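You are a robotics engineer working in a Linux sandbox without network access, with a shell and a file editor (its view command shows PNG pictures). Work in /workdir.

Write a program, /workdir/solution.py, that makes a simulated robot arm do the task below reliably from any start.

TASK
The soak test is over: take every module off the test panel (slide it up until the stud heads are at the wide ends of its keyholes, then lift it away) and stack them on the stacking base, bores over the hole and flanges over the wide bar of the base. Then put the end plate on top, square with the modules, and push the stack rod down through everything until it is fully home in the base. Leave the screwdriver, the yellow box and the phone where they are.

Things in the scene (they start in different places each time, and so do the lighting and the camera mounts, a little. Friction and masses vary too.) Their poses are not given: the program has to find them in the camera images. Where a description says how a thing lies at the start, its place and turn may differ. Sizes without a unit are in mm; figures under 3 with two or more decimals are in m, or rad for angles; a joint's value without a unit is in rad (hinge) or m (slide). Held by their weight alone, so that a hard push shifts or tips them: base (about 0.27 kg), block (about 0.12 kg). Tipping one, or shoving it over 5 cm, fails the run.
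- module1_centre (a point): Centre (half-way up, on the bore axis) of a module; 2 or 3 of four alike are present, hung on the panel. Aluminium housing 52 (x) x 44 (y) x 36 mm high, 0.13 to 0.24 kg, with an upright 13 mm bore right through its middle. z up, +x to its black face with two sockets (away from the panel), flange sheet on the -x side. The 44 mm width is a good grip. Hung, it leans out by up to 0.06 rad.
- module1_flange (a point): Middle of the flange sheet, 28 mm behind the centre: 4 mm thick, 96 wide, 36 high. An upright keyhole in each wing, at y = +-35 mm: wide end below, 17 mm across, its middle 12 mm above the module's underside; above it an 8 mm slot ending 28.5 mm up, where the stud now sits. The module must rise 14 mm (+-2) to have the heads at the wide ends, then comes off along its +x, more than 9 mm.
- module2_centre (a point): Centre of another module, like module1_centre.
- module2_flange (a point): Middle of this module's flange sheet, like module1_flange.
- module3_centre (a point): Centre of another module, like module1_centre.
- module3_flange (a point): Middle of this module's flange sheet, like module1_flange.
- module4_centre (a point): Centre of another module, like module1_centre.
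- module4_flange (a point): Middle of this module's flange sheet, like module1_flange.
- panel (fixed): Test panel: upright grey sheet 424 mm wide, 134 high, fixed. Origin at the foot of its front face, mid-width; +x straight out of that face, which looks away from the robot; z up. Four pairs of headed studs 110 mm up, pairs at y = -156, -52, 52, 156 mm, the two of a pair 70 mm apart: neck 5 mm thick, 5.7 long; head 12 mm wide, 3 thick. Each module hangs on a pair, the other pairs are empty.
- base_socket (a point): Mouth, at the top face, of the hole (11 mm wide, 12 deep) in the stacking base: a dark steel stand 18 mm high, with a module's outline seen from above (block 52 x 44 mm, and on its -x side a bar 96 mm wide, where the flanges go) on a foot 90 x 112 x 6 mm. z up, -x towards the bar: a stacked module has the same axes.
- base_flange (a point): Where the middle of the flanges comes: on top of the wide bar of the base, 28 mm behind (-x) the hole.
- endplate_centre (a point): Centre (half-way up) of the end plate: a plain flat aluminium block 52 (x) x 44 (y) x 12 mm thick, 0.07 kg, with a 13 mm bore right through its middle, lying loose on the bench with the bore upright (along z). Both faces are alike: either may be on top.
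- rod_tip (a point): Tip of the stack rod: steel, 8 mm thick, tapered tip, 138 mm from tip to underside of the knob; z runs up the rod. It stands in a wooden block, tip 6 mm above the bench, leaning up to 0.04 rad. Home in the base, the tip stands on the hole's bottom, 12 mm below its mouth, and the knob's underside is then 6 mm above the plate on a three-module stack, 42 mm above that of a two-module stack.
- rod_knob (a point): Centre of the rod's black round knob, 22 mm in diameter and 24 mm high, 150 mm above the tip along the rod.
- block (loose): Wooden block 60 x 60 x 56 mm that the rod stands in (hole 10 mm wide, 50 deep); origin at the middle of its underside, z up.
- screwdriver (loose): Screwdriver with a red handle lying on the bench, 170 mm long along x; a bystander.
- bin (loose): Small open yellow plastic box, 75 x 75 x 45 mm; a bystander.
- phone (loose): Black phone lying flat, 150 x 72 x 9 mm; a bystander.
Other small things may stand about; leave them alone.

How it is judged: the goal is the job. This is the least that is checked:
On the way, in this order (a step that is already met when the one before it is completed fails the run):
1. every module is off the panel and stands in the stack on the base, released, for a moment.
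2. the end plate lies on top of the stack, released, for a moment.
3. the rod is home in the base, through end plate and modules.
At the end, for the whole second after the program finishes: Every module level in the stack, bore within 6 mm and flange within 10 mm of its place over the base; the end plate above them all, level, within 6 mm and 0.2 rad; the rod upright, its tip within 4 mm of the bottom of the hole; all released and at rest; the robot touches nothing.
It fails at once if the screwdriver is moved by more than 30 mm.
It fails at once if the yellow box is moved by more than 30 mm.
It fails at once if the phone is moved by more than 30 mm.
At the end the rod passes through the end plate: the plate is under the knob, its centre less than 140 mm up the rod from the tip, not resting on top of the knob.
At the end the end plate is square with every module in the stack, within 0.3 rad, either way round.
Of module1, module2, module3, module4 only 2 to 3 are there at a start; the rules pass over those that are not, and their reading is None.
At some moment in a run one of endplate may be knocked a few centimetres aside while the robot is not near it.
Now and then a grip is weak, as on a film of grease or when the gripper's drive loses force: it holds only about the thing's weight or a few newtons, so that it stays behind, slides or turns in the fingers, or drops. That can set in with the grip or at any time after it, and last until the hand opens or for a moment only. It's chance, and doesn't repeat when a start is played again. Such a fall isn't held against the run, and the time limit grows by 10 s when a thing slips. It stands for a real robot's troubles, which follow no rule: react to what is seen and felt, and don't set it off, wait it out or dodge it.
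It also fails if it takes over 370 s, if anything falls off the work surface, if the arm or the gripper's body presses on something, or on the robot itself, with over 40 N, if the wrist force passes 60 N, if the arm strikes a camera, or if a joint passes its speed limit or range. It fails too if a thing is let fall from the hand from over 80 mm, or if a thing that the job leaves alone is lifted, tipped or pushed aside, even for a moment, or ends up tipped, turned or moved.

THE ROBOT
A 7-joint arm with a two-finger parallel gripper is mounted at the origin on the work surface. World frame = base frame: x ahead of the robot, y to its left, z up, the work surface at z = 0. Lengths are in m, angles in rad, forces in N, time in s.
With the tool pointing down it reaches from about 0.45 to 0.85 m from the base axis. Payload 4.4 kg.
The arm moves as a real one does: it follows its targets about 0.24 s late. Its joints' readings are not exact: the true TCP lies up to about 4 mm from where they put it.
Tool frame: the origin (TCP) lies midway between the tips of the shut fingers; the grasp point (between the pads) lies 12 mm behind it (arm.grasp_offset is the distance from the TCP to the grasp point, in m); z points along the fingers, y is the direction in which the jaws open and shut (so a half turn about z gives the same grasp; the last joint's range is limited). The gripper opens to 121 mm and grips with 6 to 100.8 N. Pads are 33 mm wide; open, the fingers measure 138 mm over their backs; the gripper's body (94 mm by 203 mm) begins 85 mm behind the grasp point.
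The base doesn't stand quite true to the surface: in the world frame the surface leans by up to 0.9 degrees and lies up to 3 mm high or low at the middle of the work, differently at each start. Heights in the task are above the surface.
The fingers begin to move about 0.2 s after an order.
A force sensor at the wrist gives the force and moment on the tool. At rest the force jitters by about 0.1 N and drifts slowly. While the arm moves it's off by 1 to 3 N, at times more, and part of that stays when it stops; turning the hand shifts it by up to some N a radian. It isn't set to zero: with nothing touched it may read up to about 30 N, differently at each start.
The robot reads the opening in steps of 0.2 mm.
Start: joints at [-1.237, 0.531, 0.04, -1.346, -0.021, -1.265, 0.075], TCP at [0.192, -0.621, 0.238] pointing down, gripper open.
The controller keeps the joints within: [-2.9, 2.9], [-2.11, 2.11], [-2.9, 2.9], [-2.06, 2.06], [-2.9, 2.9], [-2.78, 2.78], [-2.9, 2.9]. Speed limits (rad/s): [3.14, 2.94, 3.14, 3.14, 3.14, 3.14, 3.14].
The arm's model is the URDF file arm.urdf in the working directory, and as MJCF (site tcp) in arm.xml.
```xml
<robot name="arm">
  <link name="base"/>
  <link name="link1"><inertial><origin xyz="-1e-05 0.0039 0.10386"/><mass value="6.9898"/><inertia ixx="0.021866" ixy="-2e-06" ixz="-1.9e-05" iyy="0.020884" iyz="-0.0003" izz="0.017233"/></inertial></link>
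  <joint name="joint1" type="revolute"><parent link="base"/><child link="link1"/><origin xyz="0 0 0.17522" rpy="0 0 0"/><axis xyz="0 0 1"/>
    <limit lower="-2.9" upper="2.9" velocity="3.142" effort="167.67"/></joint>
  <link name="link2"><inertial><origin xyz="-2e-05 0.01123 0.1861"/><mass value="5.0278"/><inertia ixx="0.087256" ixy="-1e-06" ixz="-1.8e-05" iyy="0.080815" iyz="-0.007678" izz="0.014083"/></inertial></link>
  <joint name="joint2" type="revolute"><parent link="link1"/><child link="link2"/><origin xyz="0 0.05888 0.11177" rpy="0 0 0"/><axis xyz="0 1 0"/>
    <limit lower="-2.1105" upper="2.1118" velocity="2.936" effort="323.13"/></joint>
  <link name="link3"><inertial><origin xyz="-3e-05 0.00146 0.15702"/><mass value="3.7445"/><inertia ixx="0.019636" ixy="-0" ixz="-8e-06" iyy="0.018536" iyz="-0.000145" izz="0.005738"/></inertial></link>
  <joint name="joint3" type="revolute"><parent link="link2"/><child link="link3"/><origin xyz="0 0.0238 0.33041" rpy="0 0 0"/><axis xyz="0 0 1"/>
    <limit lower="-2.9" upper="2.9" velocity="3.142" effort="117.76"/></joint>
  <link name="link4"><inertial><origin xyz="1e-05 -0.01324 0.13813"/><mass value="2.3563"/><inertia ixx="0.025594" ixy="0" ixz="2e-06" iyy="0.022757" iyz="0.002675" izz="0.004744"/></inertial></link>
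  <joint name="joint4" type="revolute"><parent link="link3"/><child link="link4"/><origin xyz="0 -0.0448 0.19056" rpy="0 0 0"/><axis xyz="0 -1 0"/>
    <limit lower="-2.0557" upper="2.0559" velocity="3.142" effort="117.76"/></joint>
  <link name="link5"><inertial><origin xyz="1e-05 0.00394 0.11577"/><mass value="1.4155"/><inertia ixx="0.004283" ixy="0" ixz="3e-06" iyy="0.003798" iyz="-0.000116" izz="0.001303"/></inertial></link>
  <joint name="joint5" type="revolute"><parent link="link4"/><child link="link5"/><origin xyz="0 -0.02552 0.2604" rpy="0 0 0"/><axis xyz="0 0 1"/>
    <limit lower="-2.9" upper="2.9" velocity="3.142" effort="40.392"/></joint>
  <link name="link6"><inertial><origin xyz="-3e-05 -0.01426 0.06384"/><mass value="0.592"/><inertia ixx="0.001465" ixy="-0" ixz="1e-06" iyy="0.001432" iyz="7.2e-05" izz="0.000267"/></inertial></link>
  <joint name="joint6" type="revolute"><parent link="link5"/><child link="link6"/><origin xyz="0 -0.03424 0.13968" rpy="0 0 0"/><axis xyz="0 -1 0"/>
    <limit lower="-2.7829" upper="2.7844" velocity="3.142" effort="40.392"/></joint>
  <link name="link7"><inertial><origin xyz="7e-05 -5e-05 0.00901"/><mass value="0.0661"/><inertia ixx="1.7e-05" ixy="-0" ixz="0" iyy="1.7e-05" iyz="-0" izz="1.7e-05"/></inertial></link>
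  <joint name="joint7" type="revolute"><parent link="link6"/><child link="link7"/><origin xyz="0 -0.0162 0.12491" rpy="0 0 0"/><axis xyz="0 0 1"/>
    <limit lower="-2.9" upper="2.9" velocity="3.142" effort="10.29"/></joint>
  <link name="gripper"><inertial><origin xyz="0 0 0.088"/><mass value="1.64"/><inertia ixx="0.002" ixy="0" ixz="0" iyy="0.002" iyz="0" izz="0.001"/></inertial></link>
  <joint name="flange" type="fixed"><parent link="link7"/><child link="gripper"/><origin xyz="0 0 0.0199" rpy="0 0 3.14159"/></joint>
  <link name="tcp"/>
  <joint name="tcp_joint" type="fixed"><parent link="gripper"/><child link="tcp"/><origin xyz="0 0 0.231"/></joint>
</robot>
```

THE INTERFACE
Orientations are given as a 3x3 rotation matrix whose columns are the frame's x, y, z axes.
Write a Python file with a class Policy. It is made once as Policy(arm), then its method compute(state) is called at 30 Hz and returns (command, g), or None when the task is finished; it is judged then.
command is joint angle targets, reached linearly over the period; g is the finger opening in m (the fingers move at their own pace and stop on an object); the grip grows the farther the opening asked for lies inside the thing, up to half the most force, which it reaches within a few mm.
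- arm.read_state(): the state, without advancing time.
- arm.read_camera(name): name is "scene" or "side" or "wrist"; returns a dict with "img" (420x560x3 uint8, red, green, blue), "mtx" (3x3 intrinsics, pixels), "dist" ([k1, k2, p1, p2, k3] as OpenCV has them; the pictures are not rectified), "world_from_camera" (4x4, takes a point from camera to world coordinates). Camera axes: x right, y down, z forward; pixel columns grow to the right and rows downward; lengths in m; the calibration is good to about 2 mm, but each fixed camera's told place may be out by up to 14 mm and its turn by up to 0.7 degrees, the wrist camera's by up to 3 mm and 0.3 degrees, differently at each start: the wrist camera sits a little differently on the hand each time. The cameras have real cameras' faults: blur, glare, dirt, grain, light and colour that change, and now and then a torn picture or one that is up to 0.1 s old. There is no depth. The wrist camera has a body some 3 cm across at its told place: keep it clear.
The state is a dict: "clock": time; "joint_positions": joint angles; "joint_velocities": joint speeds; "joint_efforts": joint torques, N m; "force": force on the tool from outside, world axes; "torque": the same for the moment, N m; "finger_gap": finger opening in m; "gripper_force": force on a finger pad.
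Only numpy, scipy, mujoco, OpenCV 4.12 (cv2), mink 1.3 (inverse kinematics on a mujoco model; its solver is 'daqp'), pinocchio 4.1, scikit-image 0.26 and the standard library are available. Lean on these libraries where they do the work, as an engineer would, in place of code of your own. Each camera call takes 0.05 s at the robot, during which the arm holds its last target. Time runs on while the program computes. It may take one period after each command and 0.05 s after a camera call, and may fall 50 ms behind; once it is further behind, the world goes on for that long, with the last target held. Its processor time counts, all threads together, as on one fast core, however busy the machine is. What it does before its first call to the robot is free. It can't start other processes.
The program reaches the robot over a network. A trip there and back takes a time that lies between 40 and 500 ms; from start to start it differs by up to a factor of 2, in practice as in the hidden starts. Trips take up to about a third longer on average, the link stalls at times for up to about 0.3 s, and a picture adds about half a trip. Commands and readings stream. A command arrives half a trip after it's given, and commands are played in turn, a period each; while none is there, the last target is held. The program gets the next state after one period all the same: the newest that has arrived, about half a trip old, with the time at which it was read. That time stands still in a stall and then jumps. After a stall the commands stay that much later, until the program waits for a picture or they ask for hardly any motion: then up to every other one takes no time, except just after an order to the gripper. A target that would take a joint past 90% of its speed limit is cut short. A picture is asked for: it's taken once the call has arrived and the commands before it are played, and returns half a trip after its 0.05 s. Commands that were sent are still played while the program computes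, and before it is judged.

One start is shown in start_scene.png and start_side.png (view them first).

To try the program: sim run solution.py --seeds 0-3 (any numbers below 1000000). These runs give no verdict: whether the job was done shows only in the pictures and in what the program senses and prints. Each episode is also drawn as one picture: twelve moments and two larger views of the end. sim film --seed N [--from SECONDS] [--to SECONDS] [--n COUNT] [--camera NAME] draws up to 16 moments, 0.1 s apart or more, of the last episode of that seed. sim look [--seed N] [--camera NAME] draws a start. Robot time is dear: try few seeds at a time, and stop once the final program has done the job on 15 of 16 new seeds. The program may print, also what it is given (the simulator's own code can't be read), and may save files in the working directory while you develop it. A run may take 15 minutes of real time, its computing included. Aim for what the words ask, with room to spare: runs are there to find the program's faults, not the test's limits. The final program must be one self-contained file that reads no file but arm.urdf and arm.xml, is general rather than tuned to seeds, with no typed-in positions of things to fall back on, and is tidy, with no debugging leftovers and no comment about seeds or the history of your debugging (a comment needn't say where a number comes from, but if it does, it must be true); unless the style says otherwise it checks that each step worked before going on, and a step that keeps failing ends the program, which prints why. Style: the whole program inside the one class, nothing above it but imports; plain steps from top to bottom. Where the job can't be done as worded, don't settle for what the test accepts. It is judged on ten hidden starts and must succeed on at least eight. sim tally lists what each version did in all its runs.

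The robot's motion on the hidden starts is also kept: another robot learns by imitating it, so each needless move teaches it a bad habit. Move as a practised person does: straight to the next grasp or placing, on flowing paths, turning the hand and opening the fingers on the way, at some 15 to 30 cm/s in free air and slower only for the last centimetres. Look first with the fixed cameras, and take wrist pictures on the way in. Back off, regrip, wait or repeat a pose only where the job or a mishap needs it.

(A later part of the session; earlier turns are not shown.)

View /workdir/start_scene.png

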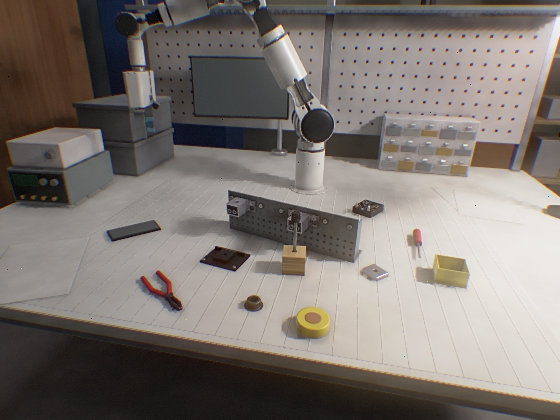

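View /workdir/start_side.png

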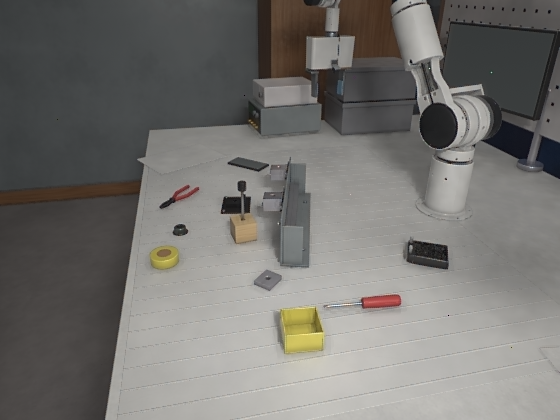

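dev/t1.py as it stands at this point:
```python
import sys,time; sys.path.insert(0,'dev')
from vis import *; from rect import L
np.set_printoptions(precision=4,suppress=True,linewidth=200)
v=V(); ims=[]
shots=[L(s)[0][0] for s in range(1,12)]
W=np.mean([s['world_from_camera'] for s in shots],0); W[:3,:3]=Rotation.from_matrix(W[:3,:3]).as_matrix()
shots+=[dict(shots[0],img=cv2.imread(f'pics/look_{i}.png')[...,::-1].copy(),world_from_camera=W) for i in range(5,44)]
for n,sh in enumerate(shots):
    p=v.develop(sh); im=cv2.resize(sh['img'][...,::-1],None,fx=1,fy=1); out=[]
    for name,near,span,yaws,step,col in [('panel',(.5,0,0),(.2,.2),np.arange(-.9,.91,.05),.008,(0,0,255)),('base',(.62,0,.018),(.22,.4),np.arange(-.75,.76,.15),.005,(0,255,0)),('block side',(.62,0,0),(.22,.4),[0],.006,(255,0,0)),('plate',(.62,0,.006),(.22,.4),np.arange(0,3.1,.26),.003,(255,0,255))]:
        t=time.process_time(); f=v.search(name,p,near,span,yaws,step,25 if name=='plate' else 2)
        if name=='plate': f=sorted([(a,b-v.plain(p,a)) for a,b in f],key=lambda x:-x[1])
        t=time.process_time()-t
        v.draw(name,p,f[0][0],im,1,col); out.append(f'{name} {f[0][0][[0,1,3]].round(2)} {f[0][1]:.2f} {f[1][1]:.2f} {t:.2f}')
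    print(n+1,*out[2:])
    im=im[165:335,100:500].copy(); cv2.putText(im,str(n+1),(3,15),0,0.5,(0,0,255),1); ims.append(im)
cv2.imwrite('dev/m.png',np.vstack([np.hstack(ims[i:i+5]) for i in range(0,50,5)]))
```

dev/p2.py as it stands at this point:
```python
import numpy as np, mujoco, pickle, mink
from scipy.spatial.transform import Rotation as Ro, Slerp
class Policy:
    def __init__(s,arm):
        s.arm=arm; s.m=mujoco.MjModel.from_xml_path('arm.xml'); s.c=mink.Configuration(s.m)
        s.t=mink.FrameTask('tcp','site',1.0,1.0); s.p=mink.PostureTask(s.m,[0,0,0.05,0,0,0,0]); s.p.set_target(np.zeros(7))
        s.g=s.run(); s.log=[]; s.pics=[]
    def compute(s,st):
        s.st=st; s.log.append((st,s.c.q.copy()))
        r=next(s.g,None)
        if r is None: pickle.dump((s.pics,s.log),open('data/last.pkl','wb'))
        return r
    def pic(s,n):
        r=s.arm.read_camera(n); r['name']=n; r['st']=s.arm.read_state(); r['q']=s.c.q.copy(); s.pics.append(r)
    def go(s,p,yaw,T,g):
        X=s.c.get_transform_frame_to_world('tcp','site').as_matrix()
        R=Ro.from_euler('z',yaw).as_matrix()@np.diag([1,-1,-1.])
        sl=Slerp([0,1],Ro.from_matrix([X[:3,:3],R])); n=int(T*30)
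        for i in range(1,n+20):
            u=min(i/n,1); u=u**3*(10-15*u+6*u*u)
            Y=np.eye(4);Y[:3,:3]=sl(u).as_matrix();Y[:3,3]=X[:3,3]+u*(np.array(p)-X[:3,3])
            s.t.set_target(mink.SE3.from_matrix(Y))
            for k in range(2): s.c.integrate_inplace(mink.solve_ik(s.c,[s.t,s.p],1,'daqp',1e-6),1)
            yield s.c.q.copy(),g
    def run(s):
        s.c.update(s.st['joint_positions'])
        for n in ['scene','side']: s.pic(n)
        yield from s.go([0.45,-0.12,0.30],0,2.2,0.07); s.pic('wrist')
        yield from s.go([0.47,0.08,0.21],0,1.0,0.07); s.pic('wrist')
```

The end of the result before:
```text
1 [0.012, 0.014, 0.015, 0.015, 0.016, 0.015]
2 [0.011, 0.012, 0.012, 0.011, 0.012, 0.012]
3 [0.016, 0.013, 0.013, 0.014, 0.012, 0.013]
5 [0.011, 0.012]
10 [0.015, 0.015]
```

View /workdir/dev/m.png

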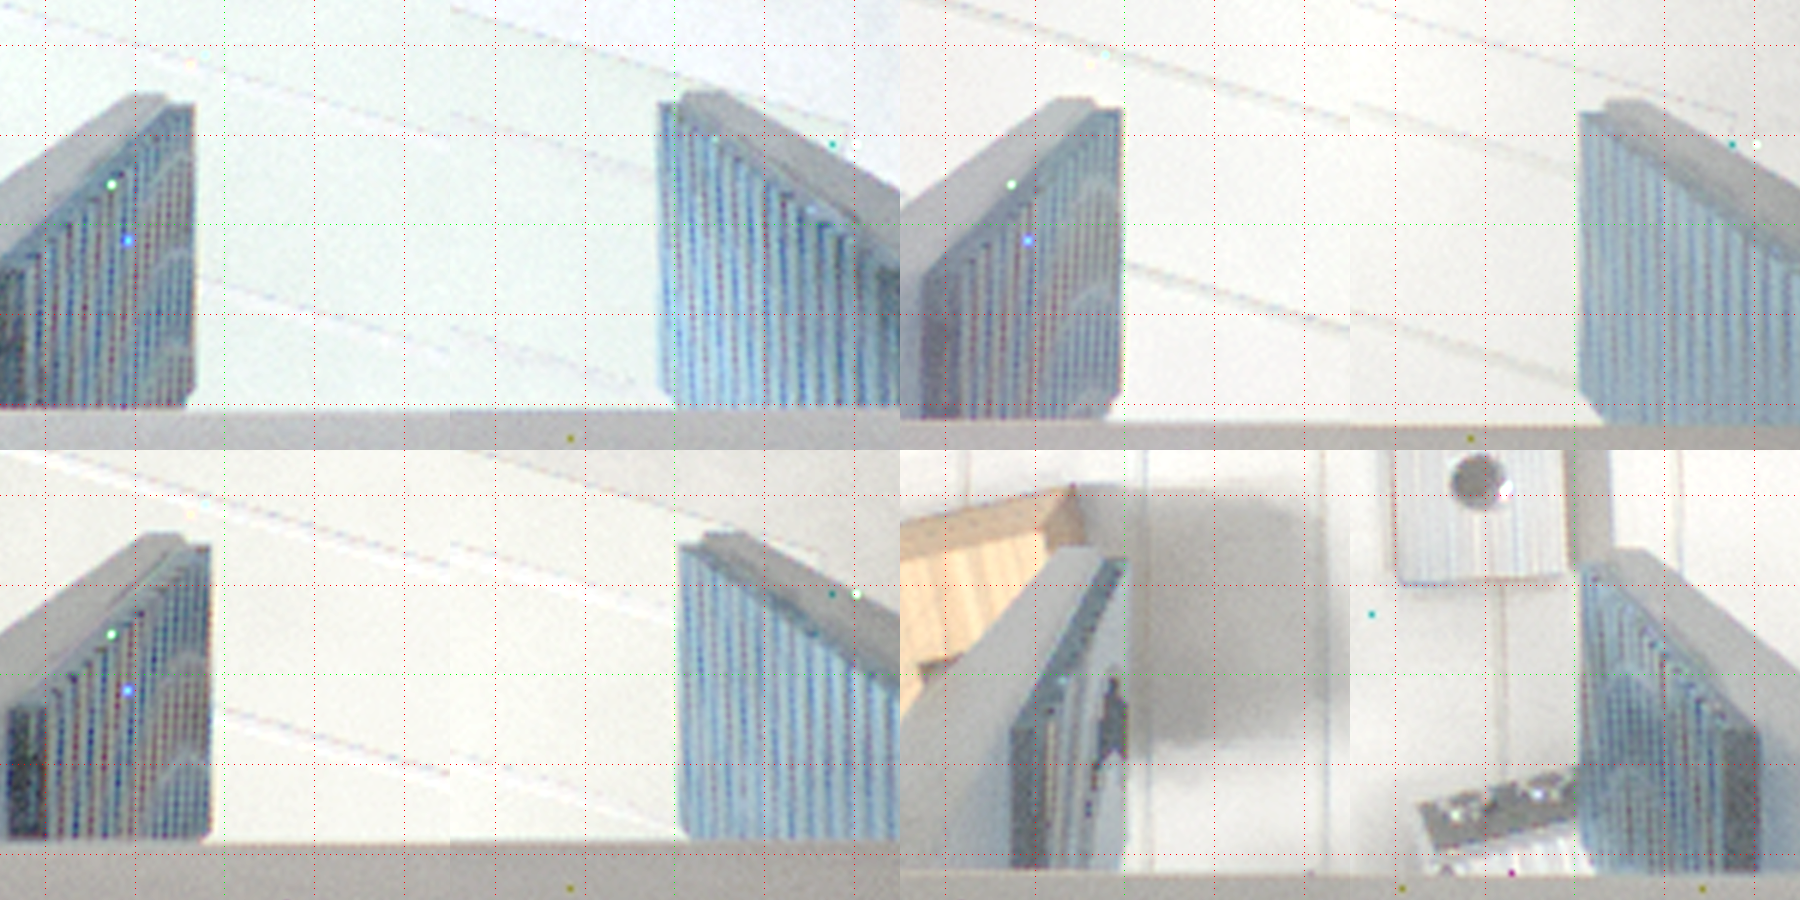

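```bash
cd /workdir; cat > solution.py <<'E'
import cv2
import mink
import mujoco
import numpy as np
from scipy.spatial.transform import Rotation


class Policy:
    RATE = 30
    FAST, NEAR, SLOW = 0.27, 0.08, 0.012
    TURN = 1.3
    LEAN = 0.053
    SLOTS = (-0.156, -0.052, 0.052, 0.156)
    TRIES = 4

    def __init__(self, arm):
        self.arm = arm
        self.model = mujoco.MjModel.from_xml_path('arm.xml')
        self.reading = mink.Configuration(self.model)
        self.target = mink.Configuration(self.model)
        self.reach = mink.FrameTask('tcp', 'site', 1.0, 1.0)
        self.posture = mink.PostureTask(self.model, [0, 0, 0.05, 0, 0, 0, 0])
        self.posture.set_target(np.zeros(7))
        self.limits = [mink.ConfigurationLimit(self.model)]
        self.marks = self.build_marks()
        self.flip = np.diag([1.0, -1.0, -1.0, 1.0])
        self.forces, self.pictures = [], []
        self.hanging, self.stacked = [], 0
        self.load = None
        self.steps = self.job()

    def compute(self, state):
        self.state = state
        self.forces = self.forces[-3:] + [state['force']]
        try:
            return next(self.steps, None)
        except RuntimeError as reason:
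            print('Stopped:', reason)
            return None

    def say(self, *a):
        print(f"{self.state['clock']:.1f}", *a)

    # ---------------------------------------------------------------- the job

    def job(self):
        self.target.update(self.state['joint_positions'])
        self.goal, self.gap = self.hand(), self.state['finger_gap']
        self.look_round()
        self.calibrate_wrist()
        yield from self.survey_panel()
        while self.hanging:
            yield from self.unhook_module()
            yield from self.set_down('module')
        yield from self.pick_plate()
        yield from self.set_down('plate')
        yield from self.pick_rod()
        yield from self.insert_rod()

    def look_round(self):
        for _ in range(self.TRIES):
            picture = self.picture('scene')
            panel, a = self.search('panel', picture, (0.55, 0, 0), (0.25, 0.25), np.arange(-1, 1.01, 0.05), 0.008)[0]
            self.panel = self.fit('panel', picture, panel, (0.02, 0.02, 0.001, 0.1, 0, 0), (5, 3, 2, 2))[0]
            self.base, b = self.search('base', picture, (0.63, 0, 0.018), (0.22, 0.42), np.arange(-0.9, 0.91, 0.15), 0.005)[0]
            self.block, c = self.search('block side', picture, (0.63, 0, 0), (0.22, 0.42), [0], 0.006)[0]
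            self.say('scene', self.panel, a, self.base, b, self.block, c)
            if a > 0.5 and b > 0.4 and c > 0.25:
                self.scene = picture
                return
        raise RuntimeError('the panel, the base or the block is not to be seen')

    def calibrate_wrist(self):
        shot = self.arm.read_camera('wrist')
        self.mount = np.linalg.inv(self.matrix(self.hand())) @ shot['world_from_camera']
        self.mount_error = np.zeros(3)
        half = 500 * self.state['finger_gap']
        self.marks['fingers'] = self.pack([mark for s in (1, -1) for mark in (
            self.edge((-13, s * half, 1.5), (13, s * half, 1.5), (0, -s, 0), 1, 3)
            + self.edge((16.5, s * (half + 3), 1.5), (16.5, s * (half + 7), 1.5), (1, 0, 0), 1, 1))])
        for _ in range(self.TRIES):
            picture = self.develop(shot, True)
            picture['camera'] = self.mount
            rough = self.search('fingers', picture, (0, 0, 0), (0.007, 0.007), [0], 0.001)[0][0]
            fingers, quality = self.fit('fingers', picture, rough, (0.002, 0.002, 0.004, 0.003, 0, 0), (4, 3, 2, 2))
            self.say('fingers', fingers, quality)
            if quality > 0.45:
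                self.mount_error = fingers[:3]
                return
            shot = self.arm.read_camera('wrist')
        raise RuntimeError('the wrist camera does not show the fingers')

    def survey_panel(self):
        view = self.offset(self.panel, 0.005, 0, 0.31)
        yield from self.move((view, self.FAST), gap=0.075)
        yield from self.settle(0.012)
        for _ in range(self.TRIES):
            picture = self.hide_fingers(self.picture('wrist'))
            slots = [self.offset(self.panel, 0.031, y, 0.102) + (0, 0, 0, 0, self.LEAN, 0) for y in self.SLOTS]
            seen = [(slot, *self.locate('module', picture, slot, (0.06, 0.04), 0.1, 0.002, 2)) for slot in slots]
            for s in seen: self.say('  slot', s[1], s[2])
            seen = [(slot, pose) for slot, pose, quality in seen if quality > 0.45]
            if len(seen) >= 2:
                break
        else:
            raise RuntimeError('the modules are not to be seen on the panel')
        self.hanging = [pose for _, pose in seen]
        shift = np.mean([pose - slot for slot, pose in seen], 0)
        self.panel = self.panel + shift
        self.base[:2] += shift[:2]
        self.block[:2] += shift[:2]
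        self.scene['camera'][:2, 3] += shift[:2]
        self.say('shift', shift)
        base, quality = self.locate('base', picture, self.base, (0.04, 0.04), 0.2, 0.003)
        self.say('base', self.base, base, quality)
        if quality > 0.45:
            self.base = base
        self.hanging.sort(key=lambda pose: np.linalg.norm((pose - self.base)[:2]))

    def unhook_module(self):
        for _ in range(self.TRIES):
            module = self.hanging[0]
            yield from self.travel(self.offset(module, -0.004, 0, 0.04), gap=0.072)
            yield from self.settle(0.002)
            picture = self.hide_fingers(self.picture('wrist'))
            module, quality = self.locate('module', picture, module, (0.012, 0.012), 0.04, 0.0015)
            self.say('module', module, module - self.hanging[0], quality)
            if quality < 0.42:
                continue
            self.hanging[0] = module
            grasp = self.offset(module, -0.002, 0, -0.004)
            yield from self.move((grasp, self.NEAR), gap=0.056)
            yield from self.settle(0.002)
            if not (yield from self.grip(0.044)):
                continue
            self.grip_pose = np.linalg.inv(self.matrix(grasp)) @ self.matrix(module)
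            raised = self.offset(grasp, 0, 0, 0) + (0, 0, 0.014, 0, 0, 0)
            if (yield from self.move((raised, 0.04), limit=15)):
                raise RuntimeError('jam up')
            yield from self.settle(0.0015)
            self.say('raised', self.force() - self.f0)
            if (yield from self.move((self.offset(raised, 0.013, 0, 0), 0.025), limit=12)):
                raise RuntimeError('jam out')
            self.say('out', self.force() - self.f0)
            self.hanging.pop(0)
            self.load = 'module'
            self.exit = self.offset(raised, 0.03, 0, 0.006)
            return
        raise RuntimeError('a module does not come off the panel')

    def seat(self, name):
        return self.base + (0, 0, 0.036 * self.stacked + {'module': 0.018, 'plate': 0.006}[name], 0, 0, 0)

    def hand_for(self, thing):
        return self.pose(self.matrix(thing) @ np.linalg.inv(self.grip_pose))

    def set_down(self, name):
        turn = 0
        if name == 'plate':
            now = self.pose(self.matrix(self.goal) @ self.grip_pose)[3]
            turn = np.pi * np.round((now - self.base[3]) / np.pi)
        spin = np.array([0, 0, 0, turn, 0, 0])
        yield from self.travel(self.hand_for(self.offset(self.seat(name) + spin, 0, 0, 0.025)), first=self.exit)
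        yield from self.settle(0.002)
        if self.state['finger_gap'] < self.width - 0.002:
            raise RuntimeError('lost')
        picture = self.picture('wrist')
        guess = self.pose(picture['hand'] @ self.grip_pose)
        held, quality = self.locate(name, picture, guess, (0.008, 0.003), 0, 0.001)
        self.say('held', held - guess, quality)
        self.grip_pose = np.linalg.inv(picture['hand']) @ self.matrix(held)
        view = self.hide(self.hide_fingers(picture), self.matrix(held), (-0.03, -0.024, -0.018), (0.03, 0.024, 0.018))
        base, quality = self.locate('base', view, self.base, (0.03, 0.03), 0.2, 0.002)
        self.say('base', base, base - self.base, quality)
        if self.stacked == 0:
            self.base = base
        seat = self.seat(name) + spin
        yield from self.move((self.hand_for(self.offset(seat, 0, 0, 0.012)), self.NEAR), (self.hand_for(self.offset(seat, 0, 0, 0.003)), self.NEAR / 2))
        touched = yield from self.move((self.hand_for(self.offset(seat, 0, 0, -0.008)), self.SLOW), limit=4)
        self.say('touch', touched, self.hand() - self.hand_for(seat), self.force() - self.f0)
        if touched:
            self.base[2] += (self.hand() - self.hand_for(seat))[2]
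        self.load = None
        yield from self.release(self.width + 0.022)
        picture = self.picture('wrist')
        placed, quality = self.locate(name, picture, self.seat(name) + spin, (0.008, 0.008), 0, 0.001)
        self.say('placed', placed - self.seat(name) - spin, quality)
        self.stacked += name == 'module'
        self.exit = self.offset(self.goal, 0, 0, 0.04)

    def find_plate(self):
        found = []
        for picture in [self.scene] + self.pictures[:1]:
            for pose, score in self.search('plate', picture, (0.63, 0, 0.006), (0.22, 0.42), np.arange(0, 3.1, 0.2), 0.003, 15):
                found.append((score - self.unevenness(picture, pose), pose, picture))
        found.sort(key=lambda f: -f[0])
        for score, pose, picture in found[:6]:
            fitted, quality = self.fit('plate', picture, pose, (0.004, 0.004, 0.002, 0.1, 0, 0), (4, 2, 1.5, 1.5))
            self.say('  plate?', fitted, score, quality, picture is self.scene)
            if quality > 0.45 or picture is self.scene:
                return fitted
        raise RuntimeError('no plate')

    def plate_grasp(self, plate):
        options = []
        for quarter in range(-4, 5):
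            grasp = plate + (0, 0, -0.002, quarter * np.pi / 2, 0, 0)
            if abs(grasp[3] - np.arctan2(grasp[1], grasp[0])) > 2.4:
                continue
            width = 0.052 if quarter % 2 else 0.044
            room = self.clearance([grasp], width + 0.025)[0]
            last = (plate[3] - self.base[3] + np.pi / 2) % np.pi - np.pi / 2
            cost = abs(grasp[3] - self.goal[3]) + abs(last) + 300 * max(0.02 - room, 0)
            options.append((cost, grasp, width, room))
        best = min(options, key=lambda option: option[0])
        self.say('plate grasp', best)
        return best[1:3]

    def pick_plate(self):
        plate = self.find_plate()
        for _ in range(self.TRIES):
            grasp, width = self.plate_grasp(plate)
            hover = self.offset(grasp, -0.01, 0, 0.06)
            yield from self.travel(hover, gap=width + 0.03, first=self.exit)
            yield from self.settle(0.002)
            picture = self.hide_fingers(self.picture('wrist'))
            seen, quality = self.locate('plate', picture, plate, (0.07, 0.07), np.pi / 2, 0.002, 3)
            self.say('plate', seen, seen - plate, quality)
            if quality < 0.42:
                continue
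            plate = seen
            grasp, width = self.plate_grasp(plate)
            yield from self.move((self.offset(grasp, 0, 0, 0.025), 2 * self.NEAR), (grasp, self.NEAR / 2), gap=width + 0.016, limit=10)
            yield from self.settle(0.002)
            if not (yield from self.grip(width)):
                continue
            self.grip_pose = np.linalg.inv(self.matrix(grasp)) @ self.matrix(plate)
            self.load = 'plate'
            self.exit = self.offset(grasp, 0, 0, 0.055)
            return
        raise RuntimeError('the end plate cannot be picked up')

    def pick_rod(self):
        for _ in range(self.TRIES):
            hover = np.array([*self.block[:2], 0.2, self.goal[3], 0, 0])
            yield from self.travel(self.offset(hover, -0.04, 0, 0), gap=0.06, first=self.exit)
            yield from self.settle(0.002)
            picture = self.hide_fingers(self.picture('wrist'))
            block, a = self.locate('block', picture, self.block, (0.04, 0.04), np.pi / 4, 0.002)
            knob, b = self.locate('knob', picture, block + (0, 0, 0.156, 0, 0, 0), (0.012, 0.012), 0, 0.001)
            self.say('rod', block, block - self.block, a, knob - block, b)
            self.block = block
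            axis = Rotation.from_euler('z', -hover[3]).apply(knob[:3] - block[:3] - (0, 0, 0.031))
            knob[3:] = hover[3], axis[0] / axis[2], -axis[1] / axis[2]
            grasp = self.offset(knob, 0, 0, -0.010)
            yield from self.move((self.offset(grasp, 0, 0, 0.035), 2 * self.NEAR), (grasp, self.NEAR), gap=0.04)
            yield from self.settle(0.002)
            if not (yield from self.grip(0.022)):
                continue
            self.grip_pose = np.linalg.inv(self.matrix(grasp)) @ self.matrix(self.offset(knob, 0, 0, -0.15))
            self.load = 'rod'
            self.exit = self.offset(grasp, 0, 0, 0.085)
            return
        raise RuntimeError('the rod cannot be picked up')

    def insert_rod(self):
        mouth = self.seat('plate') + (0, 0, 0.006, 0, 0, 0)
        mouth[3] = self.goal[3]
        yield from self.travel(self.hand_for(self.offset(mouth, -0.014, 0, 0.015)), first=self.exit)
        yield from self.settle(0.002)
        picture = self.picture('wrist')
        self.say('tip', self.pose(picture['hand'] @ self.grip_pose))
        home = self.base + (0, 0, -0.012, 0, 0, 0)
        home[3] = mouth[3]
        yield from self.move((self.hand_for(self.offset(mouth, 0, 0, 0.006)), self.NEAR / 2))
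        yield from self.settle(0.001)
        self.picture('wrist')
        hit = yield from self.move((self.hand_for(self.offset(mouth, 0, 0, -0.008)), 0.02), (self.hand_for(self.offset(home, 0, 0, 0.02)), 0.03), (self.hand_for(self.offset(home, 0, 0, -0.005)), self.SLOW), limit=8)
        self.say('home', hit, self.hand() - self.hand_for(home), self.force() - self.f0)
        yield from self.release(0.05)
        yield from self.move((self.offset(self.goal, 0, 0, 0.05), 2 * self.NEAR))
        yield from self.settle(0.004)
        self.picture('wrist')

    # ---------------------------------------------------------------- moving

    def hand(self):
        self.reading.update(self.state['joint_positions'])
        return self.pose(self.reading.get_transform_frame_to_world('tcp', 'site').as_matrix() @ self.flip)

    def force(self):
        return np.mean(self.forces[-2:], 0)

    def command(self, pose):
        self.goal = np.array(pose)
        self.reach.set_target(mink.SE3.from_matrix(self.matrix(pose) @ self.flip))
        for _ in range(2):
            step = mink.solve_ik(self.target, [self.reach, self.posture], 1, 'daqp', 1e-6, limits=self.limits)
            self.target.integrate_inplace(step, 1)
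        return self.target.q, self.gap

    def track(self, legs, blend):
        poses = [self.goal]
        for pose, speed in legs:
            change = pose - poses[-1]
            seconds = max(np.linalg.norm(change[:3]) / speed, np.linalg.norm(change[3:]) / self.TURN)
            poses += list(np.linspace(poses[-1], pose, int(np.ceil(seconds * self.RATE)) + 1)[1:])
        window = np.hanning(blend + 2)[1:-1]
        padded = np.pad(poses, ((blend - 1, blend - 1), (0, 0)), 'edge')
        return np.lib.stride_tricks.sliding_window_view(padded, blend, 0) @ (window / window.sum())

    def move(self, *legs, gap=None, limit=None):
        self.gap = gap or self.gap
        self.f0 = np.mean(self.forces, 0)
        blend = int(np.clip(50 * max(speed for _, speed in legs), 3, 13))
        for pose in self.track(legs, blend)[1:]:
            if limit and np.linalg.norm(self.force() - self.f0) > limit:
                yield self.command(self.hand())
                return True
            yield self.command(pose)
        return False

    def travel(self, end, gap=None, first=None):
        lead = [] if first is None else [(first, 2 * self.NEAR)]
        start = self.goal if first is None else first
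        routes = [[]]
        for rise in np.arange(0, 0.17, 0.02):
            for share in (0.35, 0.15, 0):
                vias = [start + share * (end - start), end + share * (start - end)]
                for via in vias:
                    via[2] = max(start[2], end[2]) + rise
                routes.append(vias)
        routes.sort(key=lambda vias: np.linalg.norm(np.diff(np.array([start, *vias, end])[:, :3], axis=0), axis=1).sum())
        opening = max(gap or 0, self.state['finger_gap'])
        ends = self.clearance([start, end], opening)
        for vias in routes:
            legs = lead + [(pose, self.FAST) for pose in (*vias, end)]
            track = self.track(legs, 19)[::2]
            away = np.linalg.norm(track[:, None, :2] - np.array([start, end])[:, :2], axis=2)
            wanted = np.minimum((np.minimum(ends, self.clearance([self.goal], opening)[0] * np.array([1, 0]) + (0, 1)) - 0.003 + 0.3 * away).min(1), 0.018)
            if (self.clearance(track, opening) > wanted).all():
                break
        else:
            self.say('no clear route', ends)
        self.exit = None
        yield from self.move(*legs, gap=gap)

    def settle(self, within):
        for _ in range(self.RATE):
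            if np.linalg.norm((self.hand() - self.goal)[:3]) < within:
                return
            yield self.command(self.goal)

    def grip(self, width):
        self.width, self.gap = width, width - 0.004
        self.f0 = np.mean(self.forces, 0)
        for _ in range(2 * self.RATE):
            yield self.command(self.goal)
            if self.state['gripper_force'] > 15 or self.state['finger_gap'] < width - 0.003:
                break
        self.say('grip', self.state['finger_gap'], self.state['gripper_force'], self.force() - self.f0)
        return abs(self.state['finger_gap'] - width) < 0.003

    def release(self, gap):
        self.gap = gap
        for _ in range(2 * self.RATE):
            yield self.command(self.goal)
            if self.state['finger_gap'] > self.width + 0.001:
                return

    def clearance(self, poses, gap):
        def grid(xs, ys, zs):
            return np.stack(np.meshgrid(xs, ys, zs), -1).reshape(-1, 3)
        points = [grid(np.linspace(-0.047, 0.047, 5), np.linspace(-0.102, 0.102, 9), [0.097])]
        for z, thick in ((0, 0.009), (0.03, 0.013), (0.06, 0.02)):
            points.append(grid([-0.017, 0.017], [-gap / 2 - thick, gap / 2 + thick], [z]))
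        if self.load:
            shape = {'module': np.vstack([grid([-0.03, 0, 0.03], [-0.022, 0, 0.022], [-0.018]), grid([-0.03], [-0.048, 0.048], [-0.018])]),
                     'plate': grid([-0.026, 0, 0.026], [-0.022, 0, 0.022], [-0.006]),
                     'rod': grid([0], [0], [0, 0.05, 0.1])}[self.load]
            points.append(shape @ self.grip_pose[:3, :3].T + self.grip_pose[:3, 3])
        poses = np.array(poses)
        points = np.vstack(points) @ Rotation.from_euler('ZYX', poses[:, 3:]).as_matrix().transpose(0, 2, 1) + poses[:, None, :3]
        height = 0.036 * self.stacked
        boxes = [(self.panel, (-0.05, -0.212), (0.009, 0.212, 0.134)),
                 (self.block, (-0.04, -0.04), (0.04, 0.04, 0.056)),
                 (self.base, (-0.026, -0.022), (0.03, 0.022, height)),
                 (self.base, (-0.032, -0.048), (-0.026, 0.048, height))]
        boxes += [(module, (-0.03, -0.022), (0.03, 0.022, 0.018)) for module in self.hanging]
        if self.load != 'rod':
            boxes.append((self.block, (-0.025, -0.025), (0.025, 0.025, 0.168)))
        room = np.full(len(poses), np.inf)
        for pose, low, high in boxes:
            frame = self.matrix(pose)
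            local = (points - frame[:3, 3]) @ frame[:3, :3]
            outside = np.maximum(np.array([*low, -1]) - local, local - high)
            room = np.minimum(room, (np.linalg.norm(np.maximum(outside, 0), axis=2) + np.minimum(outside.max(2), 0)).min(1))
        return room

    # ---------------------------------------------------------------- poses

    @staticmethod
    def matrix(pose):
        frame = np.eye(4)
        frame[:3, :3] = Rotation.from_euler('ZYX', pose[3:]).as_matrix()
        frame[:3, 3] = pose[:3]
        return frame

    @staticmethod
    def pose(frame):
        return np.array([*frame[:3, 3], *Rotation.from_matrix(frame[:3, :3]).as_euler('ZYX')])

    def offset(self, pose, x, y, z):
        return np.array([*(self.matrix(pose) @ (x, y, z, 1))[:3], *pose[3:]])

    # ---------------------------------------------------------------- seeing

    @staticmethod
    def edge(start, end, outward, sign, pieces=2, weight=1.0):
        points = np.linspace(start, end, 4 * pieces + 2)[1:-1].reshape(pieces, 4, 3) / 1000
        return [(p, np.tile(outward, (4, 1)), sign, weight) for p in points]

    @staticmethod
    def ring(centre, radius, sign, pieces=4, weight=1.0):
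        angle = (np.arange(4 * pieces) - 1.5) * np.pi / (2 * pieces)
        normals = np.stack([np.cos(angle), np.sin(angle), 0 * angle], -1).reshape(pieces, 4, 3)
        return [((centre + radius * n) / 1000, n, sign, weight) for n in normals]

    def rectangle(self, back, front, half, z, *style):
        return (self.edge((front, -half, z), (front, half, z), (1, 0, 0), *style)
                + self.edge((back, -half, z), (back, half, z), (-1, 0, 0), *style)
                + self.edge((back, half, z), (front, half, z), (0, 1, 0), *style)
                + self.edge((back, -half, z), (front, -half, z), (0, -1, 0), *style))

    @staticmethod
    def pack(marks):
        return [np.array(part, float) for part in zip(*marks)]

    def build_marks(self):
        edge, ring, rectangle = self.edge, self.ring, self.rectangle
        marks = {
            'panel': (edge((0, -212, 134), (0, 212, 134), (0, 0, 1), 1, 5)
                      + edge((0, -212, 0), (0, 212, 0), (0, 0, -1), 1, 5)
                      + edge((0, 212, 0), (0, 212, 134), (0, 1, 0), 1, 2, 1.5)
                      + edge((0, -212, 0), (0, -212, 134), (0, -1, 0), 1, 2, 1.5)),
            'module': (rectangle(-26, 26, 22, 18, 0, 2, 0.4) + ring((0, 0, 18), 6.8, 0, 4, 0.5)
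                       + [mark for x in (-22, 22) for y in (-18, 18) for mark in ring((x, y, 18), 2.1, 1)]),
            'base': (rectangle(-51, 39, 56, -12, 1, 3) + ring((0, 0, 0), 5.5, 1)
                     + ring((31, 48, -10), 4.4, -1, 4, 0.5) + ring((31, -48, -10), 4.4, -1, 4, 0.5)),
            'plate': rectangle(-26, 26, 22, 6, 0) + ring((0, 0, 6), 6.8, 1, 4, 1.5),
            'block': rectangle(-30, 30, 30, 56, 1),
            'block side': (edge((30, -30, 0), (30, 30, 0), (0, 0, -1), 1)
                           + edge((-30, -30, 56), (-30, 30, 56), (0, 0, 1), 1)
                           + edge((0, 32, 0), (0, 32, 56), (0, 1, 0), 1)
                           + edge((0, -32, 0), (0, -32, 56), (0, -1, 0), 1)),
            'knob': ring((0, 0, 12), 11.3, 1, 8),
        }
        return {name: self.pack(parts) for name, parts in marks.items()}

    def picture(self, name):
        picture = self.develop(self.arm.read_camera(name), name == 'wrist')
        if name == 'wrist':
            self.pictures.append(self.hide_fingers(picture))
        return picture

    def develop(self, shot, on_hand):
        image = cv2.undistort(shot['img'], shot['mtx'], shot['dist'])
        grey = cv2.cvtColor(image, cv2.COLOR_RGB2GRAY)
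        median = cv2.medianBlur(grey, 3)
        grey = np.where(cv2.absdiff(grey, median) > 25, median, grey).astype(np.float32)
        grey = np.log(cv2.GaussianBlur(grey, (0, 0), 0.7) + 15)
        colour = np.log(cv2.GaussianBlur(image, (0, 0), 1.0).astype(np.float32) + 15)
        colour -= np.median(colour[100:280:4, ::4] if on_hand else colour[200:280:4, ::4], (0, 1))
        red, yellow = 1.5 * (colour[..., 0] - colour[..., 1]), colour[..., 1] - colour[..., 2]
        wood = -np.clip(np.minimum(red, yellow) - 0.4 * np.abs(red - yellow), 0, 0.3)
        picture = {'grey': grey, 'wood': wood, 'mtx': shot['mtx'], 'camera': shot['world_from_camera'].copy()}
        if on_hand:
            grey[284:] = wood[284:] = np.nan
            picture['hand'] = shot['world_from_camera'] @ np.linalg.inv(self.mount)
            picture['camera'][:3, 3] -= picture['hand'][:3, :3] @ self.mount_error
        return picture

    def hide(self, picture, frame, low, high):
        corners = np.stack(np.meshgrid(*zip(low, high)), -1).reshape(-1, 3) @ frame[:3, :3].T + frame[:3, 3]
        outline = cv2.convexHull(np.rint(self.project(picture, corners)).astype(np.int32))
        return picture | {key: cv2.fillConvexPoly(picture[key].copy(), outline, np.nan) for key in ('grey', 'wood')}

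    def hide_fingers(self, picture):
        half = self.state['finger_gap'] / 2
        for s in (1, -1):
            picture = self.hide(picture, picture['hand'], (-0.018, s * (half - 0.001), 0), (0.018, s * (half + 0.010), 0.1))
        return picture

    @staticmethod
    def project(picture, points):
        camera = picture['camera']
        seen = (points - camera[:3, 3]) @ (camera[:3, :3] @ picture['mtx'].T)
        return seen[..., :2] / seen[..., 2:]

    @staticmethod
    def sample(image, pixels):
        flat = pixels.reshape(len(pixels), -1, 2).astype(np.float32)
        return cv2.remap(image, flat, None, cv2.INTER_LINEAR, borderValue=np.nan).reshape(pixels.shape[:-1])

    def locate(self, name, picture, near, span, turn, step, count=1):
        yaws = near[3] + np.linspace(-turn, turn, 2 * int(np.ceil(turn / (35 * step))) + 1)
        fits = [self.fit(name, picture, pose, (0.003, 0.003, 0.005, 0.06, 0, 0))
                for pose, _ in self.search(name, picture, near, span, yaws, step, count)]
        return max(fits, key=lambda fit: fit[1])

    def search(self, name, picture, near, span, yaws, step, count=1):
        points, normals, signs, weights = self.marks[name]
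        image = picture['wood' if name.startswith('block') else 'grey']
        tilt = near[4:] if len(near) == 6 else (0, 0)
        pairs = np.stack([points + step * normals, points - step * normals])
        pairs = pairs @ Rotation.from_euler('YX', tilt).as_matrix().T
        margin = int(np.linalg.norm(pairs[..., :2], axis=-1).max() / step) + 2
        nx, ny = (np.array(span) / step).astype(int)
        xs = near[0] + step * np.arange(-nx - margin, nx + margin + 1)
        ys = near[1] + step * np.arange(-ny - margin, ny + margin + 1)
        heights, layer = np.unique(step * np.rint(pairs[..., 2] / step), return_inverse=True)
        grid = np.stack(np.meshgrid(near[2] + heights, xs, ys, indexing='ij'), -1)[..., [1, 2, 0]]
        planes = np.array([self.sample(image, self.project(picture, plane)) for plane in grid])
        windows = np.lib.stride_tricks.sliding_window_view(planes, (2 * nx + 1, 2 * ny + 1), (1, 2))
        scores = np.zeros((len(yaws), 2 * nx + 1, 2 * ny + 1), np.float32)
        for score, yaw in zip(scores, yaws):
            cells = np.rint(pairs @ Rotation.from_euler('z', yaw).as_matrix().T / step).astype(int) + margin
            for k, (sign, weight) in enumerate(zip(signs, weights / weights.sum())):
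                outer, inner = windows[layer[:, k], cells[:, k, :, 0], cells[:, k, :, 1]].mean(1)
                contrast = sign * (outer - inner) if sign else np.abs(outer - inner)
                score += weight * np.fmax(np.nan_to_num(contrast / (np.abs(contrast) + 0.15)), -0.1)
        found, apart = [], int(0.02 / step)
        for _ in range(count):
            k, i, j = np.unravel_index(scores.argmax(), scores.shape)
            found.append((np.array([xs[i + margin], ys[j + margin], near[2], yaws[k], *tilt]), scores[k, i, j]))
            scores[:, max(i - apart, 0):i + apart + 1, max(j - apart, 0):j + apart + 1] = -1
        return found

    def fit(self, name, picture, start, spread, reach=(3, 2, 1.5, 1.5)):
        points, normals, signs, weights = self.marks[name]
        image = picture['wood' if name.startswith('block') else 'grey']

        def pixels(pose, points):
            frame = self.matrix(pose)
            return self.project(picture, points @ frame[:3, :3].T + frame[:3, 3])

        pose, spread = np.array(start), np.array(spread) + 1e-9
        at = pixels(pose, points)
        across = pixels(pose, points + 1e-4 * normals) - at
        across /= np.linalg.norm(across, axis=-1, keepdims=True)
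        slope = np.stack([((pixels(pose + 1e-5 * d, points) - at) * across).sum(-1).mean(1) / 1e-5 for d in np.eye(6)], 1)
        for limit in reach:
            offsets = np.arange(-limit - 0.75, limit + 0.8, 0.25)
            profile = self.sample(image, pixels(pose, points)[:, :, None] + offsets[:, None] * across[:, :, None]).mean(1)
            rise = profile[:, 6:] - profile[:, :-6]
            seen = np.isfinite(rise).all(1)
            rise = np.nan_to_num(np.where(signs[:, None] == 0, np.abs(rise), signs[:, None] * rise)) * seen[:, None]
            peak = np.maximum(rise.max(1), 1e-6)
            crest = np.maximum(rise / peak[:, None] - 0.7, 1e-9)
            error = (crest * offsets[3:-3]).sum(1) / crest.sum(1)
            trust = weights * peak / (peak + 0.06)
            change = np.zeros(6)
            for _ in range(4):
                w = trust / (1 + ((error - slope @ change) / (0.35 * limit)) ** 2) / 0.3 ** 2
                change = np.linalg.solve(slope.T @ (w[:, None] * slope) + np.diag(spread ** -2),
                                         slope.T @ (w * error) - (pose - start) / spread ** 2)
            pose += change
        agreement = trust * np.exp(-((error - slope @ change) / 0.8) ** 2)
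        return pose, agreement.sum() / max(weights[seen].sum(), 0.55 * weights.sum())

    def unevenness(self, picture, plate):
        turn = np.linspace(0, 2 * np.pi, 24, endpoint=False)
        circle = np.stack([np.cos(turn), np.sin(turn), 0 * turn], -1)
        rings = plate[:3] + np.array([0.015 * circle + (0, 0, 0.006), 0.052 * circle - (0, 0, 0.006)])
        top, bench = self.sample(picture['grey'], self.project(picture, rings))
        top, bench = top[np.isfinite(top)], bench[np.isfinite(bench)]
        if len(top) < 16 or len(bench) < 10:
            return 1
        level = np.nanmedian(picture['grey'][200:280:4, ::4])
        return (top.std() + np.median(np.abs(bench - np.median(bench)))
                + max(level - np.median(top) - 0.5, 0) + max(level - np.median(bench) - 0.3, 0))
E
cat > dev/wrap.py <<'E'


import pickle as _pk, traceback as _tb
np.set_printoptions(precision=4, suppress=True, linewidth=200)
_P = Policy
class _Arm:
    def __init__(s, arm, o): s.a = arm; s.o = o; s.grasp_offset = arm.grasp_offset
    def read_state(s): return s.a.read_state()
    def read_camera(s, n):
        r = s.a.read_camera(n); s.o._shots.append(dict(r, name=n, st=s.o.state, fits=[])); return r
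class Policy(_P):
    def __init__(s, arm):
        s._shots = []; s._log = []; _P.__init__(s, _Arm(arm, s))
    def develop(s, shot, on):
        p = _P.develop(s, shot, on); p['_i'] = len(s._shots) - 1; return p
    def fit(s, name, pic, *a, **k):
        r = _P.fit(s, name, pic, *a, **k)
        F = s.matrix(r[0]); s._shots[pic['_i']]['fits'].append((name, r[0].copy(), r[1], s.project(pic, s.marks[name][0] @ F[:3, :3].T + F[:3, 3]).reshape(-1, 2), pic['camera'].copy(), pic.get('hand')))
        return r
    def compute(s, st):
        try: r = _P.compute(s, st)
        except Exception: print(_tb.format_exc()); r = None
        s._log.append((st, s.goal.copy(), s.gap, s.hand()))
        if r is None or st['clock'] > 365:
            _pk.dump((s._shots, s._log), open('data/last.pkl', 'wb')); return None
        return r
E
cat > dev/run.sh <<'E'
#!/bin/bash
# usage: run.sh seed...   (EXTRA=file appended for experiments)
cd /workdir; cat solution.py dev/wrap.py $EXTRA > dev/logged.py
for s in "$@"; do rm -f data/last.pkl; sim run dev/logged.py --seeds $s | tee data/r$s.txt; mv data/last.pkl data/r$s.pkl; done
E
chmod +x dev/run.sh
cat > dev/show.py <<'E'
import pickle,cv2,sys,numpy as np
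S,L=pickle.load(open(f'data/r{sys.argv[1]}.pkl','rb'))
idx=[int(a) for a in sys.argv[2:]] or range(len(S)); sc=1 if len(idx)>9 else 1.5 if len(idx)>4 else 2.2; cols=4 if len(idx)>9 else 3 if len(idx)>4 else 2
ims=[]
for i in idx:
    s=S[i]; im=cv2.undistort(s['img'],s['mtx'],s['dist'])[...,::-1]
    im=np.clip(im*(230/np.percentile(im,99)),0,255).astype('uint8')
    o=0 if s['name']=='wrist' else 100
    im=cv2.resize(im,None,fx=sc,fy=sc,interpolation=cv2.INTER_CUBIC)
    for f in s['fits']:
        for u in f[3]:
            x,y=np.rint((u+.5)*sc-.5).astype(int); cv2.circle(im,(int(x),int(y)),0 if sc<2 else 1,(0,255,0) if f[2]>.42 else (0,0,255),-1)
    x0=int(50*sc) if s['name']=='wrist' and len(idx)>0 else int(50*sc)
    im=im[int(o*sc):int(o*sc)+int(300*sc),x0:x0+int(480*sc)].copy(); cv2.putText(im,f"{i} t={s['st']['clock']:.1f}",(3,15),0,0.5,(0,255,255),1); ims.append(im)
while len(ims)%cols: ims.append(ims[0]*0)
cv2.imwrite('dev/m.png',np.vstack([np.hstack(ims[i:i+cols]) for i in range(0,len(ims),cols)]))
E
time dev/run.sh 5; python dev/show.py 5
```

View /workdir/dev/m.png

```text
seed 5: ran (60.13 s, 0.17 s of it while the program computed)
  peaks (forces smoothed over 0.04 s; joint_speed as a share of its limit): {'wrist_N': 36.0, 'joint_speed': 0.5}
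  printed:
    0.0 scene [ 0.4796 -0.0668  0.0011 -0.0946 -0.     -0.    ] 0.78995454 [ 0.66  -0.255  0.018 -0.15   0.     0.   ] 0.676889 [0.678 0.198 0.    0.    0.    0.   ] 0.54602486
    0.0 fingers [ 0.0024 -0.0001 -0.0001 -0.0008 -0.     -0.    ] 0.8266699745486792
    4.0   slot [ 0.5013 -0.2019  0.1067 -0.002   0.053  -0.    ] 0.2485560961572244
    4.0   slot [ 0.5089 -0.1187  0.0991 -0.1087  0.053  -0.    ] 0.5490661301974635
    4.0   slot [ 0.4763  0.0227  0.1018  0.0211  0.053  -0.    ] 0.3636152372348109
    4.0   slot [ 0.5312  0.0882  0.0999 -0.1076  0.053  -0.    ] 0.5530893544574556
    4.0 shift [ 0.0047  0.0027 -0.0036 -0.0135  0.      0.    ]
    4.0 base [ 0.6647 -0.2523  0.018  -0.15    0.      0.    ] [ 0.6567 -0.2526  0.0156 -0.1819 -0.     -0.    ] 0.7025463794488517
    6.2 module [ 0.5076 -0.1179  0.0993 -0.1079  0.053  -0.    ] [-0.0013  0.0009  0.0002  0.0008  0.      0.    ] 0.6621390202890858
    8.5 grip 0.04389 50.31051658093929 [0.1895 1.5362 0.7383]
    9.4 raised [ 1.7388 -0.8878 -2.5025]
    10.0 out [-2.1902  0.0515  0.1827]
    10.0 no clear route [0.0193 0.025 ]
    13.3 held [-0.0001 -0.     -0.0008  0.0021 -0.      0.    ] 0.7218112099738941
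    13.3 base [ 0.6538 -0.2539  0.0128 -0.1765 -0.     -0.    ] [-0.0029 -0.0013 -0.0028  0.0054 -0.     -0.    ] 0.5890114600040124
    15.1 touch True [ 0.0002 -0.0001  0.0017  0.0001 -0.0005 -0.0002] [-2.1979  2.0486 12.1259]
    15.6 placed [ 0.0012 -0.0012  0.0002  0.     -0.      0.    ] 0.7361910948566956
    19.0 module [ 0.5332  0.089   0.1008 -0.105   0.053  -0.    ] [ 0.002   0.0008  0.0009  0.0025 -0.      0.    ] 0.6413916459290445
    21.3 grip 0.04389 50.315116345882416 [ 0.1103 -0.2137  0.8692]
    22.2 raised [ 2.4362  0.0947 -3.0192]
    22.8 out [-2.7842  0.1336  0.3046]
    22.8 no clear route [0.0224 0.025 ]
    26.7 held [ 0.0001 -0.0002  0.0008  0.0032  0.     -0.    ] 0.6481702573069461
    26.7 base [ 0.6536 -0.2541  0.0123 -0.1769 -0.     -0.    ] [-0.0002 -0.0002 -0.0022 -0.0004 -0.     -0.    ] 0.5891417921189142
    28.6 touch True [ 0.0002 -0.0003  0.0006 -0.0002 -0.0006 -0.0002] [-2.3223  1.5336 14.4733]
    29.1 placed [ 0.0012 -0.001  -0.0003 -0.002  -0.      0.    ] 0.6786097133424189
    29.1   plate? [ 0.6717 -0.0043  0.0063  1.6388  0.     -0.    ] 0.61116266 0.6734618560213164 False
    29.1 plate grasp (np.float64(1.574133061524066), array([ 0.6717, -0.0043,  0.0043,  0.068 ,  0.    , -0.    ]), 0.052, np.float64(0.07515343668821038))
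    32.0 plate [ 0.7357 -0.0196  0.0055  1.6386 -0.     -0.    ] [ 0.064  -0.0153 -0.0008 -0.0002 -0.     -0.    ] 0.5417589545144362
    32.0 plate grasp (np.float64(1.3266438563514233), array([ 0.7357, -0.0196,  0.0035,  0.0678, -0.    , -0.    ]), 0.052, np.float64(0.09049622842817089))
    35.0 grip 0.051744 29.209502041339874 [ 0.1461 -0.4078  0.2352]
    37.4 held [ 0.0002  0.0002 -0.0004  0.0001  0.     -0.    ] 0.5309587424200883
    37.4 base [ 0.6541 -0.2551  0.0113 -0.1752 -0.     -0.    ] [ 0.0002 -0.0012 -0.0038  0.0013 -0.     -0.    ] 0.4904935780672494
    39.4 touch True [ 0.0003 -0.0002 -0.0009  0.      0.0002 -0.0009] [-1.471   0.9417  9.4461]
    39.9 placed [ 0.0015 -0.0006  0.0003  0.002   0.     -0.    ] 0.5659715443647194
    43.1 rod [ 0.69    0.1998  0.0002 -0.1696 -0.      0.    ] [ 0.0073 -0.0009  0.0002 -0.1696 -0.      0.    ] 0.5079195660088476 [ 0.0036 -0.0061  0.1421  0.0038  0.      0.    ] 0.7406519063090486
    45.9 grip 0.020944 32.033783197402954 [ 0.124  -0.1023  0.2146]
    49.2 tip [ 0.6516 -0.267   0.1132  1.3951 -0.     -0.    ]
    56.5 home False [ 0.      0.      0.0023  0.0001 -0.     -0.    ] [-0.0924 -0.2927 -0.0156]
seed 5 drawn, picture: /workdir/pics/film_13_5.png
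1 run

real	1m17.345s
user	0m0.032s
sys	0m0.023s
```

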